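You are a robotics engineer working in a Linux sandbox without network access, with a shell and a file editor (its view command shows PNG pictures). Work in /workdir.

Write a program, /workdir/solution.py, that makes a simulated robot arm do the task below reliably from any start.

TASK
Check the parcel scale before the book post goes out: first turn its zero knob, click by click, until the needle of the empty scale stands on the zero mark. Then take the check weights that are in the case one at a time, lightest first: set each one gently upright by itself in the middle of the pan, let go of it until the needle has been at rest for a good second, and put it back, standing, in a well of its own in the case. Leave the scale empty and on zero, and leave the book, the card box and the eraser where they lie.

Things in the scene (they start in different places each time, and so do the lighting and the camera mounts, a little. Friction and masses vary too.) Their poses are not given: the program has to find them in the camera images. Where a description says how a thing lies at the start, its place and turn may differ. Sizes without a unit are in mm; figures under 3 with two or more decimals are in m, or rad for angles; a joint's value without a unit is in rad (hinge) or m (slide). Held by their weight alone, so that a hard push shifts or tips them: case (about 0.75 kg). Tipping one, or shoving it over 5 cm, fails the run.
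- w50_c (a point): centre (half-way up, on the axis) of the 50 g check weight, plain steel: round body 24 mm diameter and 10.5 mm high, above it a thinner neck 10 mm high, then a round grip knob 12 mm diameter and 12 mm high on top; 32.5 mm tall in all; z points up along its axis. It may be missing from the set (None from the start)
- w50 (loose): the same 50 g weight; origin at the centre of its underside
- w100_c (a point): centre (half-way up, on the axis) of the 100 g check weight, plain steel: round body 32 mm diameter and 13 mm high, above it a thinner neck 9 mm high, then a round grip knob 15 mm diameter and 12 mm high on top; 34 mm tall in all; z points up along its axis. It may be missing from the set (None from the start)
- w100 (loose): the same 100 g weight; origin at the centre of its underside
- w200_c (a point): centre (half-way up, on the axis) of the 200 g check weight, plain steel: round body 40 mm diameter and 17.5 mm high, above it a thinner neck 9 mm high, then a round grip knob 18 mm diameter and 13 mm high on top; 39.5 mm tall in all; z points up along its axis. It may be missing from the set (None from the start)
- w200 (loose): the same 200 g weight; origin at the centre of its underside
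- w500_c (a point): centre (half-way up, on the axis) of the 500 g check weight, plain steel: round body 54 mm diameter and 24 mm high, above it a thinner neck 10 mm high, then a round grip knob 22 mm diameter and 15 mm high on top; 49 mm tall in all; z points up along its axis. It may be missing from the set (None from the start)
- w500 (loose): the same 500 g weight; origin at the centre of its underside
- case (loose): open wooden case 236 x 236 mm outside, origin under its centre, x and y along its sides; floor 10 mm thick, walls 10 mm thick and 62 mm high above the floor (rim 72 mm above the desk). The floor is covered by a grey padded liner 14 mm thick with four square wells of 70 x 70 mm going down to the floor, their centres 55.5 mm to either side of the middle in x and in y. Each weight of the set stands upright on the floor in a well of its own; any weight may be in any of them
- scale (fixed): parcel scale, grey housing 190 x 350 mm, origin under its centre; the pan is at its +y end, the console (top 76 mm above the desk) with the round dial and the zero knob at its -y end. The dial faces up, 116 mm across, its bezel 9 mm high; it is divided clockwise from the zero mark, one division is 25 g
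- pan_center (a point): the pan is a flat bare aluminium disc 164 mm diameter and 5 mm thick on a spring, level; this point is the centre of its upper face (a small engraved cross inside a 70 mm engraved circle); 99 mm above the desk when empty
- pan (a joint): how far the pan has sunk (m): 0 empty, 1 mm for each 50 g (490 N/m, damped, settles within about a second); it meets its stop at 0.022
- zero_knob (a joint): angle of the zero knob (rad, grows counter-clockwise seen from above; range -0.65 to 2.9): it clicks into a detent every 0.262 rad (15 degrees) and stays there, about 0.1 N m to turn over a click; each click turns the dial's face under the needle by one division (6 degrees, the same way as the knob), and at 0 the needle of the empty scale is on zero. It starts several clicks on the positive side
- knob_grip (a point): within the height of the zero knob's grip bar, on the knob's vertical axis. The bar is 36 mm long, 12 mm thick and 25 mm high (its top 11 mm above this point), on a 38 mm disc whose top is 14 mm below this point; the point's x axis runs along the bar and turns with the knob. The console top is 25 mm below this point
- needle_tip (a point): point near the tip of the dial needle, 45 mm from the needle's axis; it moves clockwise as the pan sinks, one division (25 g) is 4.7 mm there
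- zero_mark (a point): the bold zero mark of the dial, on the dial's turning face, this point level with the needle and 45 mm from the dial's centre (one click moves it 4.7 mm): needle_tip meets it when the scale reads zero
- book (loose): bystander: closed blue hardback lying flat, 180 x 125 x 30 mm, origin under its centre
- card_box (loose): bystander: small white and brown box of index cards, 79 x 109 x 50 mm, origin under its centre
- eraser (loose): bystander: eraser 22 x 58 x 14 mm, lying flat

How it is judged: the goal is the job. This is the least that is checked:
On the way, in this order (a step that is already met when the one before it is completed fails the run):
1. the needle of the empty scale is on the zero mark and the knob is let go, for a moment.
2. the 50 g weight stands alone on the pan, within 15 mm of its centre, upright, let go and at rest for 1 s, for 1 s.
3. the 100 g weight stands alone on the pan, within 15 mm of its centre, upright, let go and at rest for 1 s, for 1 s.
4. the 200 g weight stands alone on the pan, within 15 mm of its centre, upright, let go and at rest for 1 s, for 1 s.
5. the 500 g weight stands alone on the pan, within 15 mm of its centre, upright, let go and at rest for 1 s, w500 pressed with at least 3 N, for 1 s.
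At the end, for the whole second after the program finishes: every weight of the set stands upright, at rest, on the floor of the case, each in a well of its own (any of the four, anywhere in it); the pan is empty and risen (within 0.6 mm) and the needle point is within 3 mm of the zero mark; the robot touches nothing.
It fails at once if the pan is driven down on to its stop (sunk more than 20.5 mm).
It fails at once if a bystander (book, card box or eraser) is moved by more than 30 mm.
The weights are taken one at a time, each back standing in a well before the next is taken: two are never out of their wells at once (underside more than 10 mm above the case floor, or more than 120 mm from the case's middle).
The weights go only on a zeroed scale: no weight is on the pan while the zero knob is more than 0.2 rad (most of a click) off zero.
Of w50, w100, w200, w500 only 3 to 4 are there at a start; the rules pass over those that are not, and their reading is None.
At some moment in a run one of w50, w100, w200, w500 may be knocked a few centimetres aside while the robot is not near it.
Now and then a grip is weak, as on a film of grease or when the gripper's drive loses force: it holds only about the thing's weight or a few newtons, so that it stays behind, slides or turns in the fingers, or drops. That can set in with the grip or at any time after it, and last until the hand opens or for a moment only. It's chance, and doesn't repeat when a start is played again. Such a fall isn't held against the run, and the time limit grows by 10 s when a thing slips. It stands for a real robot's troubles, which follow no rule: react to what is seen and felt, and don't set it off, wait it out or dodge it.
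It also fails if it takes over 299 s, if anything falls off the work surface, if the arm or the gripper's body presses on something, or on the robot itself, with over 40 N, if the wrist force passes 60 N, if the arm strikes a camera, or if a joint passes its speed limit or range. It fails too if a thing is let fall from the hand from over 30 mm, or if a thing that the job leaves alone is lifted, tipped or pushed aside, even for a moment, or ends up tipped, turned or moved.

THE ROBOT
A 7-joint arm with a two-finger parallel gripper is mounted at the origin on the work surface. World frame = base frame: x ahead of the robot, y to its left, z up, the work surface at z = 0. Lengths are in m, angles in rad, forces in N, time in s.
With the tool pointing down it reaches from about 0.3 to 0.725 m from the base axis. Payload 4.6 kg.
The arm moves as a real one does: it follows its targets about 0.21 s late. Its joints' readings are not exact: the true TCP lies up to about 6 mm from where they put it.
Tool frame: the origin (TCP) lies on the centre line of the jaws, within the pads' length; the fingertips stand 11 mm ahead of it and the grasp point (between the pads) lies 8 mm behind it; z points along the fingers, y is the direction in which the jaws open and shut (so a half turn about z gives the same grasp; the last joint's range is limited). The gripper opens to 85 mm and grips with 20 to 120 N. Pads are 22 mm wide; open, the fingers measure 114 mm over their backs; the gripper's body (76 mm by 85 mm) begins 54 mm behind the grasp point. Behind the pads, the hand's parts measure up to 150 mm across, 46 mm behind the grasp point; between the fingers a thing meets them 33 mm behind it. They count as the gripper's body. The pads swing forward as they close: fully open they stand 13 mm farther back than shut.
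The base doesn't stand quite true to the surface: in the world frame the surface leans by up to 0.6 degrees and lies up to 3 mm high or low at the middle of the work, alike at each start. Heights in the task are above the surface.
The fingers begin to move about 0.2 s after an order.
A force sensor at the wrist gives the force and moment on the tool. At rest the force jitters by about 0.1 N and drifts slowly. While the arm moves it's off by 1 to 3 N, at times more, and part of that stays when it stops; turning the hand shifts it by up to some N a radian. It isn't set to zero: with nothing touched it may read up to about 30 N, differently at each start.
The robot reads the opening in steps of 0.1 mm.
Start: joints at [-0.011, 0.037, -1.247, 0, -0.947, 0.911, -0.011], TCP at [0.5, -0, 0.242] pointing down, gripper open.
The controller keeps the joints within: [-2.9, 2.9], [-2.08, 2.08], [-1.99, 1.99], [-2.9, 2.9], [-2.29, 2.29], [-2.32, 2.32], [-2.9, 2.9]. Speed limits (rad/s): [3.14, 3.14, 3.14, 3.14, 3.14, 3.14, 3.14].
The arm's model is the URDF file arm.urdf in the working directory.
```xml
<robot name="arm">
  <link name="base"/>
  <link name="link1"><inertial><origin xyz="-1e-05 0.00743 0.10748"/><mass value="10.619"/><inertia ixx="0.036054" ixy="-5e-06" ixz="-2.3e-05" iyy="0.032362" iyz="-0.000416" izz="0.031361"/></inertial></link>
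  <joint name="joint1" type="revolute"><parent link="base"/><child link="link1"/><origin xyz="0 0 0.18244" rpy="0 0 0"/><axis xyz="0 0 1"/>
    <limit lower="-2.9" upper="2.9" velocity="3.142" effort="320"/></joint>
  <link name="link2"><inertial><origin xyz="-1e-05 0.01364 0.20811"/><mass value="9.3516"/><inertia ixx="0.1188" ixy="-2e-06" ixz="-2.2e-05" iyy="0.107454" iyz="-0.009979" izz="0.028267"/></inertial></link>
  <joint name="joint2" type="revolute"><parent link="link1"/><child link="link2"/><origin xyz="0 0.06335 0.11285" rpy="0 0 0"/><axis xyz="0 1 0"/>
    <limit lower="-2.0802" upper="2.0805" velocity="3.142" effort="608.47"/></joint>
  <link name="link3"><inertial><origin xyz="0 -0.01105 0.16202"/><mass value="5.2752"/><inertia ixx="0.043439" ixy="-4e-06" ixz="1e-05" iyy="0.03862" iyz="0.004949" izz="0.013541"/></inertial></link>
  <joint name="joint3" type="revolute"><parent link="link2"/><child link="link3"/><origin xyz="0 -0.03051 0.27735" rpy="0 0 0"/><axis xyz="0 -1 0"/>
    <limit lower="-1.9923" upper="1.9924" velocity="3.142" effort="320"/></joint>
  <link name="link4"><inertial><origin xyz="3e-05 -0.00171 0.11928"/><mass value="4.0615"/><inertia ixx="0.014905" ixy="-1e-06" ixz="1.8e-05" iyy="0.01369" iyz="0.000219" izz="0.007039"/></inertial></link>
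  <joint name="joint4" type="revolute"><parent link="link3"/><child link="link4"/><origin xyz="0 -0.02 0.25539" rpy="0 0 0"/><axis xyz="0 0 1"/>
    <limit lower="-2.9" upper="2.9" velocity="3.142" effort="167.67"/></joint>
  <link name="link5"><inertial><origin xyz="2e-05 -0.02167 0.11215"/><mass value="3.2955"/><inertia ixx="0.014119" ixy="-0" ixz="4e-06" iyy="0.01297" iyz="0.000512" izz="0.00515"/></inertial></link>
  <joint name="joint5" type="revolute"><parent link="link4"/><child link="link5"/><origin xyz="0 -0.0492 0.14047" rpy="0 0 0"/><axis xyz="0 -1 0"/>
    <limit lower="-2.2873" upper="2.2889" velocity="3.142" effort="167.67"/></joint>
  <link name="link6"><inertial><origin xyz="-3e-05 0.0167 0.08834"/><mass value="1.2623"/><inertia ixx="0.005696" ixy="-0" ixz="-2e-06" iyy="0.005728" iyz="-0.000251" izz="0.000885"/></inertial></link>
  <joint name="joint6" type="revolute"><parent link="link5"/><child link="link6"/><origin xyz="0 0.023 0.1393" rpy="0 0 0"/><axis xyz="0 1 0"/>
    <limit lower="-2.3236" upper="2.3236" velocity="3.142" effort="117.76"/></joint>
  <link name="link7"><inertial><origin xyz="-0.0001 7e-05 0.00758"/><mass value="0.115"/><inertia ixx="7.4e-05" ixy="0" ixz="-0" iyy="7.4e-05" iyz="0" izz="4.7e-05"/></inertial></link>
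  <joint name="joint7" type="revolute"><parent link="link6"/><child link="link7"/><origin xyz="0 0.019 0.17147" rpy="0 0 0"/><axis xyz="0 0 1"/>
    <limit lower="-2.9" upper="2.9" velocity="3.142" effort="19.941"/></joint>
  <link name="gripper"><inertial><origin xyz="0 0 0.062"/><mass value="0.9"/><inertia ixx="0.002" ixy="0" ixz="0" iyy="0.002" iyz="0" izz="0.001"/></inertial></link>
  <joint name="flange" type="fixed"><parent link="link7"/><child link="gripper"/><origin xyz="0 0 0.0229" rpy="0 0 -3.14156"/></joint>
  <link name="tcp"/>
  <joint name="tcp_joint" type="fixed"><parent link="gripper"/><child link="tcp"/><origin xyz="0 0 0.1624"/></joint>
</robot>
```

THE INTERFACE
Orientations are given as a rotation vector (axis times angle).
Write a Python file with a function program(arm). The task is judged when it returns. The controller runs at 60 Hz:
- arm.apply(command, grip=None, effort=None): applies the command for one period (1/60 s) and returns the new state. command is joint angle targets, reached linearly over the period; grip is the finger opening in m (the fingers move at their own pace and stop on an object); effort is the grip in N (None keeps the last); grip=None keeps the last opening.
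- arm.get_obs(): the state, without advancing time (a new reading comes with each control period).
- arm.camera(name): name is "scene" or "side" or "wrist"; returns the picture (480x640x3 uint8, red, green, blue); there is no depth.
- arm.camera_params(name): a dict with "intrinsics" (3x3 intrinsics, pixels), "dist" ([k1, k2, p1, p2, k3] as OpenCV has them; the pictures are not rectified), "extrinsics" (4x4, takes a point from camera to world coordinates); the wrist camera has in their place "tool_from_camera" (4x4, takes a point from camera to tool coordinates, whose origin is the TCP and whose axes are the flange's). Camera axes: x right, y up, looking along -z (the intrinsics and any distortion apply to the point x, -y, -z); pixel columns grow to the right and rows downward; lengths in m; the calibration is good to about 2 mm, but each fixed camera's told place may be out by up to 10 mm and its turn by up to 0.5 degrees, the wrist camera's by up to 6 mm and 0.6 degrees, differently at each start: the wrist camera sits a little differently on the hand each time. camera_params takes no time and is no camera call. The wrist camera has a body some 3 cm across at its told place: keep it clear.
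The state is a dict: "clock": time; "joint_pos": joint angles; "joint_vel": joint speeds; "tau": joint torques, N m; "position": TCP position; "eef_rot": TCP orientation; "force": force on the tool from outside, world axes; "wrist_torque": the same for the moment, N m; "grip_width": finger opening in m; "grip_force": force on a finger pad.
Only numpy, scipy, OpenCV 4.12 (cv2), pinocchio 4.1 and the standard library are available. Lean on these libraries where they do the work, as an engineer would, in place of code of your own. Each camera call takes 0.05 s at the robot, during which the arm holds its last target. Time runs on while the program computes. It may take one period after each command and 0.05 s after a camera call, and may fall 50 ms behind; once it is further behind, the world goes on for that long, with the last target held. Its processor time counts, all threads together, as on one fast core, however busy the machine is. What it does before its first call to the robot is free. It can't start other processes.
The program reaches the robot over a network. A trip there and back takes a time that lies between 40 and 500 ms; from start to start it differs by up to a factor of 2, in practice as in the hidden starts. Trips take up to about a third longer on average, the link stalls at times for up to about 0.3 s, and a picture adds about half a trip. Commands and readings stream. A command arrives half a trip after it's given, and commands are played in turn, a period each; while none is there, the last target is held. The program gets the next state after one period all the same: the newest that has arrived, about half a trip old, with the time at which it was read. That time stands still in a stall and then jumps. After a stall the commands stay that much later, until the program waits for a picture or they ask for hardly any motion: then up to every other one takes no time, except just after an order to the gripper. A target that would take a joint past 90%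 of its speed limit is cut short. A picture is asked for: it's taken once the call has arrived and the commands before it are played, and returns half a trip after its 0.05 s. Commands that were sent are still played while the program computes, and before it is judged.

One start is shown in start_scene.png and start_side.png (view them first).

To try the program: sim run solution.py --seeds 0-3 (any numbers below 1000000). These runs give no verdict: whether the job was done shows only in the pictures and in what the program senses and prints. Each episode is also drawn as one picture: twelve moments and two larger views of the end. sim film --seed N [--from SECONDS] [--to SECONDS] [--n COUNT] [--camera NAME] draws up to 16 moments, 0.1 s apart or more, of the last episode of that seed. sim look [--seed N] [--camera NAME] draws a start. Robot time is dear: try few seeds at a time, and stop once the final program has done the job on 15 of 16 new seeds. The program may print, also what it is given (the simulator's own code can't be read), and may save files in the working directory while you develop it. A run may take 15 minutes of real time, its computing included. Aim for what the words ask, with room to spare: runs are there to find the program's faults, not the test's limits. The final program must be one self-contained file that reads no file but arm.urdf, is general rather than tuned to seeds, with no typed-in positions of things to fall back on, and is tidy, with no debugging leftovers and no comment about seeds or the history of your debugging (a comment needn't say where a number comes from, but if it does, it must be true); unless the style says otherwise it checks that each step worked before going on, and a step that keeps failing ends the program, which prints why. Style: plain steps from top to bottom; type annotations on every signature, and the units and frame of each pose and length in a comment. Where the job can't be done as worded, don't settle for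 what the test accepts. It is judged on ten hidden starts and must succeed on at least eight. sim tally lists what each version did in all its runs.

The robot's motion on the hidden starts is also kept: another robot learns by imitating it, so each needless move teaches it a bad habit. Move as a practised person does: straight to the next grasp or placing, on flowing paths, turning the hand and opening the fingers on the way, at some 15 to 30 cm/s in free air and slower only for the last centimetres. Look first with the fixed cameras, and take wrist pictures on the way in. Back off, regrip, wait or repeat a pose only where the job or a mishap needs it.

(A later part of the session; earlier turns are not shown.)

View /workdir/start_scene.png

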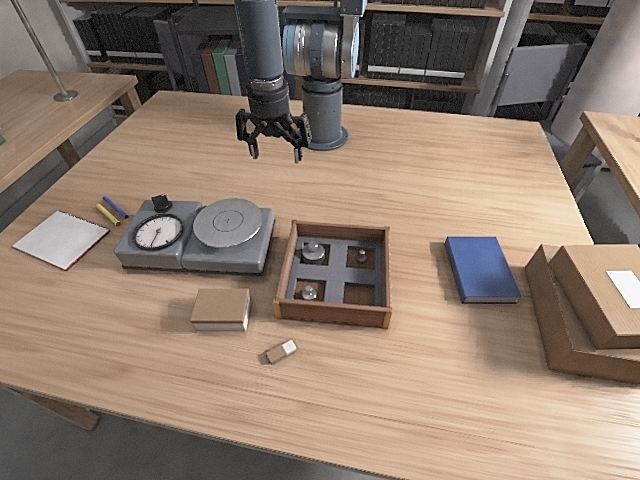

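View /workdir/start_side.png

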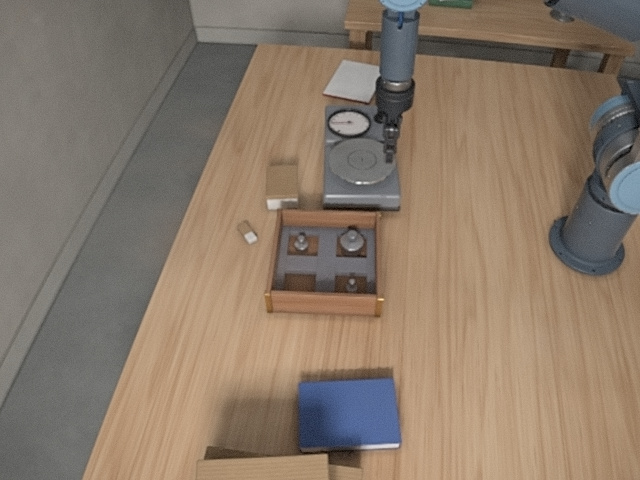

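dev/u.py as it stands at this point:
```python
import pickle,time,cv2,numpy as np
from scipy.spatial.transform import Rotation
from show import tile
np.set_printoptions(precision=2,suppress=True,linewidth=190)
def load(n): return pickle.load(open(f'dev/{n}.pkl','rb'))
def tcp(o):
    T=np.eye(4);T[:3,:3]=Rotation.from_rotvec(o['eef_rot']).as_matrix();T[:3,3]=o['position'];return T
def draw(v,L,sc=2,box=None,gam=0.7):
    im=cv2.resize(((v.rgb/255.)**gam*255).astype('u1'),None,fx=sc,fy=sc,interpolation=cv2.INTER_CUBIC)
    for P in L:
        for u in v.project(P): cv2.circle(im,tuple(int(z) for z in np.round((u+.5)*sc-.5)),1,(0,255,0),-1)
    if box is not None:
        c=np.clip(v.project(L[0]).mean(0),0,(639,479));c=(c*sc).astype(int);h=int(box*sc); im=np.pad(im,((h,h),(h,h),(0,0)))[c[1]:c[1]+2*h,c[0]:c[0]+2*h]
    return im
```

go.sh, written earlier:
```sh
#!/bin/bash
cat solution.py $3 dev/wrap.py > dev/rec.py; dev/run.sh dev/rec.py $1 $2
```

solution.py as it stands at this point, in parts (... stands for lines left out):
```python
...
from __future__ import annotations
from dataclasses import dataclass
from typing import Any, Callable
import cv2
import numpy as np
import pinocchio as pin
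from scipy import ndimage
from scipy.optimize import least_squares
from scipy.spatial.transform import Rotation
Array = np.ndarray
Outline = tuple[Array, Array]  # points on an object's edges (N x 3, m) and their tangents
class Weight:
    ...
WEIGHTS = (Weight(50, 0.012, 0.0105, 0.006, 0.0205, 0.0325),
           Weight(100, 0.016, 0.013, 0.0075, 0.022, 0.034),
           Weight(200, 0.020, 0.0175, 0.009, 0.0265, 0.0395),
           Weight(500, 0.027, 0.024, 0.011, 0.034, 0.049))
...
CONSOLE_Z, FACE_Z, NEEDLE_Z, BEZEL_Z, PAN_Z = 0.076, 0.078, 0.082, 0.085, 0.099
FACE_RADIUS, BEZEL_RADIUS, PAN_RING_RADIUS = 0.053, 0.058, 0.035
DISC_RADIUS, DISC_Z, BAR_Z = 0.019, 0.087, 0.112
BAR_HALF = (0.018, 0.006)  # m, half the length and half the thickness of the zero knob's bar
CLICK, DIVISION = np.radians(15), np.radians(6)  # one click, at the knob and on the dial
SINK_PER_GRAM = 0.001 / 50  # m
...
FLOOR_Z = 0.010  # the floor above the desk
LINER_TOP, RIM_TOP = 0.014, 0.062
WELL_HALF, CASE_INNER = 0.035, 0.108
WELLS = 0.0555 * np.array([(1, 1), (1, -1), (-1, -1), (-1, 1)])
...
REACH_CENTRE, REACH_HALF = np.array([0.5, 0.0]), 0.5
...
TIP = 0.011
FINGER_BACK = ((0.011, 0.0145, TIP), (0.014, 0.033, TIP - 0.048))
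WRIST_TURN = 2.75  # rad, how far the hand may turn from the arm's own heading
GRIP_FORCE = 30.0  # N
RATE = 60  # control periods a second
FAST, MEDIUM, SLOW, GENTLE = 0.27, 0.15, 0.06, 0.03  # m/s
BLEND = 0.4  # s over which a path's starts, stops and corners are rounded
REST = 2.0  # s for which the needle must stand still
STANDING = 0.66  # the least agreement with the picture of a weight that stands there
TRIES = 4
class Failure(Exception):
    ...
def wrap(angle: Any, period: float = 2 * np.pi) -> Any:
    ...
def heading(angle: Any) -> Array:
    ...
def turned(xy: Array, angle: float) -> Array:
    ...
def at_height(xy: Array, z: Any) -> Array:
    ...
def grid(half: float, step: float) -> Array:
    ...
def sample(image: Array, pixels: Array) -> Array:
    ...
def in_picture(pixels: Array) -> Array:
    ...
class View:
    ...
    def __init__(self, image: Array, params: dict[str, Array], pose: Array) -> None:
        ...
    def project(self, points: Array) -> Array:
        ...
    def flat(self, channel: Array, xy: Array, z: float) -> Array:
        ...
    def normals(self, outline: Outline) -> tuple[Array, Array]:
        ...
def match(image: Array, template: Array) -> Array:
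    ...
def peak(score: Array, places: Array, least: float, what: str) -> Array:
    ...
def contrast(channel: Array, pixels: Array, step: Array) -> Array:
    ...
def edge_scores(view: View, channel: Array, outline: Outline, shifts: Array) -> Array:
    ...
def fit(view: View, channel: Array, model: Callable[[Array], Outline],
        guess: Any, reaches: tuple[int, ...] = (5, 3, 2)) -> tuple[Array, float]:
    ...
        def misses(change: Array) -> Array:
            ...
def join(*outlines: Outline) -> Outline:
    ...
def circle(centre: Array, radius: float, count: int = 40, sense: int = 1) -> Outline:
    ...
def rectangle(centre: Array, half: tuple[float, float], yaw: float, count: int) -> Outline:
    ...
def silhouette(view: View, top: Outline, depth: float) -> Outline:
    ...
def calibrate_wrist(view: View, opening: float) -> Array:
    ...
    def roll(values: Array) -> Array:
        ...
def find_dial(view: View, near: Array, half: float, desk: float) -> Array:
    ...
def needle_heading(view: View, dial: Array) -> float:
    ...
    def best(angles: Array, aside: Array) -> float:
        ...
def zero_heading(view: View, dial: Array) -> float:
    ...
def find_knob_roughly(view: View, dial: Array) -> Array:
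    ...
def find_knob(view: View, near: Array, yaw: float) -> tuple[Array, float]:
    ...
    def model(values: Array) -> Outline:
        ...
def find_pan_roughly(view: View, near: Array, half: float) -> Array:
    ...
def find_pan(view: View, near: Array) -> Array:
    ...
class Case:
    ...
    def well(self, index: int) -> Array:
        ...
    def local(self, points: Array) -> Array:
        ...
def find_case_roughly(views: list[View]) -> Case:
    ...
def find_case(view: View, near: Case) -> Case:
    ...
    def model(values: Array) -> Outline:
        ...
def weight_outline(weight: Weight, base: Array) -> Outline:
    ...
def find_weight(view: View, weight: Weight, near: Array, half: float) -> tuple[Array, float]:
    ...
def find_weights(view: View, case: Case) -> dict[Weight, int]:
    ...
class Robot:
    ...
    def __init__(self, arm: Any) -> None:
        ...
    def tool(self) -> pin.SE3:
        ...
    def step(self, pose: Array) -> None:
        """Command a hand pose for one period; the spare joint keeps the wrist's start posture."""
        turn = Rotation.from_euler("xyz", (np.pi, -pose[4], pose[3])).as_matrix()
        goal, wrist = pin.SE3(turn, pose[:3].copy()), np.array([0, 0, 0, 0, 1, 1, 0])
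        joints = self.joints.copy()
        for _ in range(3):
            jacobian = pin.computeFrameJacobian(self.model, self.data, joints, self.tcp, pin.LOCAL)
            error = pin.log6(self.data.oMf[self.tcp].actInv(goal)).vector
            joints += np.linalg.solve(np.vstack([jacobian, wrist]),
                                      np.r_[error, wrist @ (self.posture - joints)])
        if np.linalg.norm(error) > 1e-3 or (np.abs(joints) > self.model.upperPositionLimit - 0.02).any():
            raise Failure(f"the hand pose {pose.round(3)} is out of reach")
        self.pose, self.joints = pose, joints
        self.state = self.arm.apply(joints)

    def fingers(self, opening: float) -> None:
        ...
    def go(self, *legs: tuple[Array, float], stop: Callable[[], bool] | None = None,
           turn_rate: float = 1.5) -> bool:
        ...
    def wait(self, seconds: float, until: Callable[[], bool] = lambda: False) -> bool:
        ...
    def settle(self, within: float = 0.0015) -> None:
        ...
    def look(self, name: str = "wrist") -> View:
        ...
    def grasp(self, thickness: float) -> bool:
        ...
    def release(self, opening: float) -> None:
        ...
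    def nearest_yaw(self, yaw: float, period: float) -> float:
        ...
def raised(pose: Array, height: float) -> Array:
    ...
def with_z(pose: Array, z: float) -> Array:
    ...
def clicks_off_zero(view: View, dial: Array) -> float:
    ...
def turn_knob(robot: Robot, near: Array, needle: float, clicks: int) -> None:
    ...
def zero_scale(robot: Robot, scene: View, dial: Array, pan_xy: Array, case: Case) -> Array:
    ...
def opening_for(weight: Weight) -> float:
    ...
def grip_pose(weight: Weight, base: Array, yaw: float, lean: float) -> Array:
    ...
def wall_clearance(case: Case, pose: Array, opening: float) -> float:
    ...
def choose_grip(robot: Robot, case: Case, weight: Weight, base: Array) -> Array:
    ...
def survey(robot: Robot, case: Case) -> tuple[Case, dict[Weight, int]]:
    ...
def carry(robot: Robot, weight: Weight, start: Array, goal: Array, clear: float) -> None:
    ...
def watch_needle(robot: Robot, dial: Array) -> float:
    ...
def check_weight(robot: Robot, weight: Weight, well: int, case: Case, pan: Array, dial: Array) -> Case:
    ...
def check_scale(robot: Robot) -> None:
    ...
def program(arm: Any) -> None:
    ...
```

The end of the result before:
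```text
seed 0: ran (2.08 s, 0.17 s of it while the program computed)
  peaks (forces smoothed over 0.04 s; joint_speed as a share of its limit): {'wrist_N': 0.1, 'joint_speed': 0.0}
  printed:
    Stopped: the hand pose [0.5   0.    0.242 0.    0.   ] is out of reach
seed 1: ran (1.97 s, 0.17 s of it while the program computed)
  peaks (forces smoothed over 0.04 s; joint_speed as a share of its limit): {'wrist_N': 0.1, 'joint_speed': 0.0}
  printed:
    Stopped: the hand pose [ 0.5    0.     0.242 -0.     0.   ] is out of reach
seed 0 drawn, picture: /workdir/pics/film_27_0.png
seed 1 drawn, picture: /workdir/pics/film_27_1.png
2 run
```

```bash
cd /workdir; python3 - <<'E'
s=open('solution.py').read()
s=s.replace("""            error = pin.log6(self.data.oMf""","""            pin.framesForwardKinematics(self.model, self.data, joints)
            error = pin.log6(self.data.oMf""")
open('solution.py','w').write(s)
E
cat > dev/t7.py <<'E'
import sys; sys.path.insert(0,'.')
from solution import *
from u import *
d=load('s0')
class A:
    def get_obs(s): return d['obs']
    def camera(s,n): return d[n][0]
    def camera_params(s,n): return d[n][1]
    def apply(s,q,*a): return d['obs']
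r=Robot(A())
for p in [(0.5,-0.28,0.11,2.0,0),(0.72,0.3,0.04,0.8,0),(0.36,0.15,0.04,-0.8,0.3),(0.7,0.25,0.04,0,-0.3),(0.65,0.3,0.24,0,0),(0.5,-0.28,0.11,-3,0)]:
    try: r.go((np.array(p),0.25)); print(p,r.joints)
    except Failure as e: print(p,e,r.joints)
E
python3 dev/t7.py && dev/go.sh 0-1 c
```

```text
(0.5, -0.28, 0.11, 2.0, 0) [-0.52  0.29 -1.26  0.   -0.81  0.77 -2.52]
(0.72, 0.3, 0.04, 0.8, 0) the hand pose [0.71 0.27 0.04 0.86 0.  ] is out of reach [ 0.36  0.49 -1.29 -0.   -0.7   0.66 -0.51]
(0.36, 0.15, 0.04, -0.8, 0.3) the hand pose [0.71 0.27 0.04 0.86 0.  ] is out of reach [ 0.36  0.49 -1.29 -0.   -0.7   0.66 -0.51]
(0.7, 0.25, 0.04, 0, -0.3) the hand pose [ 0.71  0.27  0.04  0.86 -0.  ] is out of reach [ 0.36  0.49 -1.29 -0.   -0.7   0.66 -0.51]
(0.65, 0.3, 0.24, 0, 0) the hand pose [0.71 0.27 0.04 0.86 0.  ] is out of reach [ 0.36  0.49 -1.29 -0.   -0.7   0.66 -0.51]
(0.5, -0.28, 0.11, -3, 0) the hand pose [0.71 0.27 0.04 0.86 0.  ] is out of reach [ 0.36  0.49 -1.29 -0.   -0.7   0.66 -0.51]
seed 0: stopped at 5.35 s: the force at the wrist passed 60 N (5.35 s, 0.26 s of it while the program computed)
  peaks (forces smoothed over 0.04 s; joint_speed as a share of its limit): {'wrist_N': 60.78, 'joint_speed': 0.61}
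seed 1: ran (91.82 s, 1.32 s of it while the program computed)
  peaks (forces smoothed over 0.04 s; joint_speed as a share of its limit): {'wrist_N': 28.3, 'joint_speed': 0.44}
  printed:
    off 0.5117466436311053
    off 1.0903761716879385
    off 0.9235717104763633
    off 0.24728480257471377
    [ 0.58155526 -0.11069682  0.1021982 ]
    {500: 0, 100: 1, 50: 2, 200: 3}
    50 [0.3935 0.2086 0.0103] [0.7 4.8] 0.79 [0.393 0.209 0.04  0.7   0.   ] 0.00995927185793562
      needle -1.5
      needle -1.6
      needle -1.8
      needle -1.7
      needle -1.6
      needle -1.4
      on pan [-0.7  0.2  0. ] 0.4839777648448944
    100 [0.504  0.1969 0.0107] [0.7 2.4] 0.98 [0.504 0.197 0.042 0.696 0.   ] 0.007655793196877152
      needle -12.6
      needle -12.8
      needle -12.9
      needle -13.0
      needle -12.9
      needle -12.5
      on pan [-0.2 -1.2  0. ] 0.3666212856769562
    200 [0.3871 0.3322 0.0101] [-14.9  14.3] 0.7 [ 0.387  0.332  0.046 -0.875 -0.349] 0.0028468371961248478
      needle -37.2
      needle -37.7
      needle -37.3
      needle -37.3
      needle -37.4
      needle -37.7
      on pan [ 0.8 -1.9  0. ] 0.377315491437912
    500 [0.5152 0.3084 0.0107] [1.6 2.5] 0.86 [ 0.515  0.308  0.054 -0.875  0.   ] 0.00750450274209744
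      needle -109.6
      needle -109.9
      needle -110.0
      needle -110.0
      needle -109.9
      needle -109.9
      on pan [-0.3 -0.1  0. ] 0.4460555613040924
    {500: 0, 100: 1, 50: 2, 200: 3}
seed 0 drawn, picture: /workdir/pics/film_29_0.png
seed 1 drawn, picture: /workdir/pics/film_29_1.png
2 run
```

```bash
cd /workdir; cat >> dev/t7.py <<'E'
r=Robot(A())
for x in np.arange(0.5,0.8,0.03):
    try: r.go((np.array([x,0,0.04,0,0]),0.25)); pin.framesForwardKinematics(r.model,r.data,r.joints); print(round(x,2),r.joints,r.data.oMf[r.tcp].translation)
    except Failure as e: print(x,e,r.joints);break
E
python3 dev/t7.py | tail -11
cat > dev/t8.py <<'E'
import sys; sys.path.insert(0,'.')
from solution import *
import solution as S
from u import *
def views(d):
    n,im,p,o=d['pics'][0]; T=calibrate_wrist(View(im,p,p['tool_from_camera']),o['grip_width'])
    return [(n,o,View(im,p,p['extrinsics'] if n!='wrist' else tcp(o)@T)) for n,im,p,o in d['pics']]
def trace(d,t0,t1,k=6):
    L=[x for x in d['log'] if t0<x[2]['clock']<t1]; f0=L[0][2]['force']; m0=L[0][2]['wrist_torque']
    for q,g,o in L[::k]:
        R=tcp(o); print(f"{o['clock']:.2f}",o['position']*1e3,f"yaw {np.degrees(np.arctan2(R[1,0],R[0,0])):.1f} F",o['force']-f0,f"Mz {o['wrist_torque'][2]-m0[2]:.2f} w {o['grip_width']*1e3:.1f} gf {o['grip_force']:.1f}",g)
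if __name__=='__main__':
    d=load('c1'); V=views(d); print([(n,round(o['clock'],1)) for n,o,v in V if n=='wrist'])
    trace(d,2.5,12,12)
    tile([v.rgb.astype('u1') for n,o,v in V if n=='wrist'][1:13],3)
E
python3 dev/t8.py
```

View /workdir/dev/a.png

View /workdir/pics/film_29_0.png

```text
(0.5, -0.28, 0.11, -3, 0) the hand pose [0.71 0.27 0.04 0.86 0.  ] is out of reach [ 0.36  0.49 -1.29 -0.   -0.7   0.66 -0.51]
0.5 [-0.01  0.08 -1.66 -0.   -0.72  0.68 -0.01] [ 0.5  -0.    0.04]
0.53 [-0.01  0.18 -1.55 -0.   -0.72  0.69 -0.01] [0.53 0.   0.04]
0.56 [-0.01  0.29 -1.43 -0.   -0.73  0.69 -0.01] [ 0.56 -0.    0.04]
0.59 [-0.01  0.4  -1.3  -0.   -0.74  0.71 -0.01] [ 0.59 -0.    0.04]
0.62 [-0.01  0.5  -1.16 -0.   -0.76  0.72 -0.01] [ 0.62 -0.    0.04]
0.65 [-0.01  0.62 -1.01 -0.   -0.78  0.74 -0.01] [ 0.65 -0.    0.04]
0.68 [-0.01  0.74 -0.83 -0.   -0.8   0.76 -0.01] [0.68 0.   0.04]
0.71 [-0.01  0.89 -0.62 -0.   -0.83  0.8  -0.01] [0.71 0.   0.04]
0.74 [-0.01  1.08 -0.33 -0.   -0.88  0.85 -0.01] [ 0.74 -0.    0.04]
0.7700000000000002 the hand pose [0.76 0.   0.04 0.   0.  ] is out of reach [-0.01  1.31  0.04 -0.   -0.95  0.92 -0.01]
[('wrist', 0.1), ('wrist', 2.6), ('wrist', 10.8), ('wrist', 12.1), ('wrist', 15.6), ('wrist', 16.9), ('wrist', 20.4), ('wrist', 21.7), ('wrist', 27.8), ('wrist', 30.4), ('wrist', 31.9), ('wrist', 33.6), ('wrist', 36.8), ('wrist', 40.3), ('wrist', 44.3), ('wrist', 46.1), ('wrist', 47.8), ('wrist', 50.8), ('wrist', 54.2), ('wrist', 57.9), ('wrist', 59.9), ('wrist', 62.6), ('wrist', 66.2), ('wrist', 69.5), ('wrist', 73.9), ('wrist', 75.7), ('wrist', 77.3), ('wrist', 80.7), ('wrist', 84.1), ('wrist', 88.2), ('wrist', 90.2)]
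2.72 [ 562.28 -303.21  157.2 ] yaw -49.0 F [0. 0. 0.] Mz 0.00 w 42.0 gf 0.0 0.041999999999999996
2.92 [ 562.2  -303.48  157.06] yaw -49.1 F [-0.29  0.05 -0.04] Mz 0.00 w 42.0 gf 0.0 0.041999999999999996
3.13 [ 560.45 -304.46  153.18] yaw -50.2 F [-0.2   0.09  0.94] Mz 0.03 w 42.0 gf 0.0 0.041999999999999996
3.32 [ 556.6  -309.09  138.49] yaw -53.8 F [-0.29 -0.15 -0.1 ] Mz 0.03 w 42.0 gf 0.0 0.041999999999999996
3.52 [ 553.87 -312.08  121.95] yaw -56.3 F [-0.48 -0.03 -0.13] Mz 0.05 w 42.0 gf 0.0 0.041999999999999996
3.73 [ 553.54 -312.56  111.19] yaw -56.7 F [ 0.09  0.   -0.38] Mz 0.04 w 42.0 gf 0.0 0.0
3.93 [ 553.56 -312.68  108.01] yaw -56.8 F [-0.2  -0.03  0.14] Mz 0.04 w 42.0 gf 0.0 0.0
4.12 [ 553.56 -312.71  107.37] yaw -56.8 F [-0.18 -0.15 -0.11] Mz 0.04 w 16.2 gf 0.0 0.0
4.32 [ 554.5  -312.65  107.47] yaw -56.8 F [ 0.48  4.79 12.88] Mz 0.04 w 11.3 gf 34.1 0.0
4.53 [ 554.49 -312.65  107.47] yaw -56.8 F [ 0.51  4.95 11.51] Mz 0.04 w 11.3 gf 34.0 0.0
4.72 [ 554.49 -312.66  107.47] yaw -59.2 F [-0.12  4.48 13.  ] Mz 0.02 w 11.3 gf 34.1 0.0
4.92 [ 554.47 -312.65  107.47] yaw -66.0 F [-2.45  3.58 11.63] Mz 0.32 w 11.3 gf 34.3 0.0
5.12 [ 554.42 -312.67  107.47] yaw -74.2 F [-2.73  3.74 11.54] Mz 0.09 w 11.3 gf 33.9 0.0
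5.33 [ 554.33 -312.68  107.47] yaw -83.4 F [-4.66  3.01 12.45] Mz 0.70 w 11.3 gf 37.1 0.0
5.53 [ 554.28 -312.67  107.46] yaw -92.4 F [-4.41  4.33 12.45] Mz 0.13 w 11.3 gf 34.1 0.0
5.72 [ 554.21 -312.66  107.46] yaw -101.1 F [-5.97  4.73 13.69] Mz 0.22 w 11.3 gf 34.5 0.0
5.92 [ 554.16 -312.63  107.46] yaw -110.1 F [-6.89  5.62 13.38] Mz 0.36 w 11.3 gf 34.4 0.0
6.12 [ 554.09 -312.59  107.45] yaw -119.4 F [-7.17  5.91 14.28] Mz 0.26 w 11.3 gf 34.5 0.0
6.33 [ 553.99 -312.52  107.44] yaw -128.4 F [-7.48  6.06 14.57] Mz 0.80 w 11.3 gf 37.0 0.0
6.53 [ 553.96 -312.51  107.44] yaw -137.8 F [-7.78  7.63 15.42] Mz 0.24 w 11.3 gf 34.7 0.0
6.72 [ 553.9  -312.46  107.43] yaw -146.1 F [-6.39  8.06 15.88] Mz 0.32 w 11.3 gf 34.6 0.0
6.92 [ 553.86 -312.41  107.42] yaw -155.2 F [-6.58 11.99 17.17] Mz 0.41 w 11.3 gf 34.8 0.0
7.12 [ 553.82 -312.38  107.42] yaw -160.3 F [-5.81 12.49 17.29] Mz 0.33 w 11.3 gf 34.8 0.0
7.32 [ 553.83 -312.38  107.43] yaw -161.5 F [-4.77 12.79 16.51] Mz 0.31 w 11.3 gf 34.6 0.041999999999999996
7.53 [ 553.78 -312.57  107.19] yaw -161.7 F [-0.91  0.99  0.18] Mz 0.30 w 18.4 gf 0.0 0.041999999999999996
7.72 [ 553.64 -312.74  107.05] yaw -161.8 F [-0.33  0.9   0.22] Mz 0.29 w 41.9 gf 0.0 0.041999999999999996
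7.93 [ 553.6  -312.77  106.98] yaw -161.8 F [-0.3   0.96  0.41] Mz 0.30 w 42.0 gf 0.0 0.041999999999999996
8.12 [ 553.25 -312.57  112.6 ] yaw -161.8 F [ 0.05  0.96 -0.55] Mz 0.30 w 42.0 gf 0.0 0.041999999999999996
8.32 [ 553.51 -312.42  133.6 ] yaw -160.5 F [-0.82  1.1   0.25] Mz 0.29 w 42.0 gf 0.0 0.041999999999999996
8.53 [ 555.17 -306.15  148.53] yaw -150.7 F [-0.73  0.74 -0.27] Mz 0.30 w 42.0 gf 0.0 0.041999999999999996
8.72 [ 557.85 -295.43  156.38] yaw -135.1 F [-0.36  0.41 -0.41] Mz 0.28 w 42.0 gf 0.0 0.041999999999999996
8.93 [ 560.92 -283.47  163.14] yaw -117.5 F [-1.28  0.45 -0.93] Mz 0.26 w 42.0 gf 0.0 0.041999999999999996
9.13 [ 563.9  -271.89  169.43] yaw -100.4 F [-0.63  0.27  0.41] Mz 0.21 w 42.0 gf 0.0 0.041999999999999996
9.32 [ 566.76 -260.78  175.43] yaw -84.0 F [-0.64 -0.1   0.21] Mz 0.15 w 42.0 gf 0.0 0.041999999999999996
9.53 [ 569.74 -249.2   181.7 ] yaw -66.9 F [-0.75 -0.11 -0.35] Mz 0.08 w 42.0 gf 0.0 0.041999999999999996
9.72 [ 572.73 -237.6   187.95] yaw -49.8 F [ 0.46 -0.95 -0.14] Mz 0.01 w 42.0 gf 0.0 0.041999999999999996
9.93 [ 575.72 -226.01  194.21] yaw -32.6 F [ 0.03 -0.39 -0.26] Mz -0.05 w 42.0 gf 0.0 0.041999999999999996
10.12 [ 578.7  -214.43  200.48] yaw -15.5 F [ 0.97 -0.52  0.69] Mz -0.12 w 42.0 gf 0.0 0.041999999999999996
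10.32 [ 581.52 -203.46  206.4 ] yaw 0.6 F [ 1.26 -0.9   0.67] Mz -0.14 w 42.0 gf 0.0 0.041999999999999996
10.53 [ 582.96 -197.86  209.42] yaw 8.8 F [ 0.57 -0.25 -0.  ] Mz -0.14 w 42.0 gf 0.0 0.041999999999999996
10.89 [ 583.3  -196.1   209.98] yaw 10.8 F [1.04 0.02 0.05] Mz -0.15 w 42.0 gf 0.0 0.041999999999999996
11.09 [ 583.33 -196.01  210.  ] yaw 11.0 F [0.97 0.1  0.01] Mz -0.15 w 42.0 gf 0.0 0.041999999999999996
11.29 [ 580.86 -208.41  204.83] yaw 12.9 F [0.89 1.17 0.53] Mz -0.15 w 42.0 gf 0.0 0.041999999999999996
11.50 [ 573.62 -247.12  185.76] yaw 18.2 F [ 0.58  0.01 -0.14] Mz -0.16 w 42.0 gf 0.0 0.041999999999999996
11.69 [ 565.56 -284.13  166.62] yaw 23.3 F [ 0.28 -0.54 -1.06] Mz -0.15 w 42.0 gf 0.0 0.041999999999999996
11.89 [ 562.1  -299.87  158.65] yaw 25.4 F [0.96 0.29 0.26] Mz -0.15 w 42.0 gf 0.0 0.041999999999999996
```

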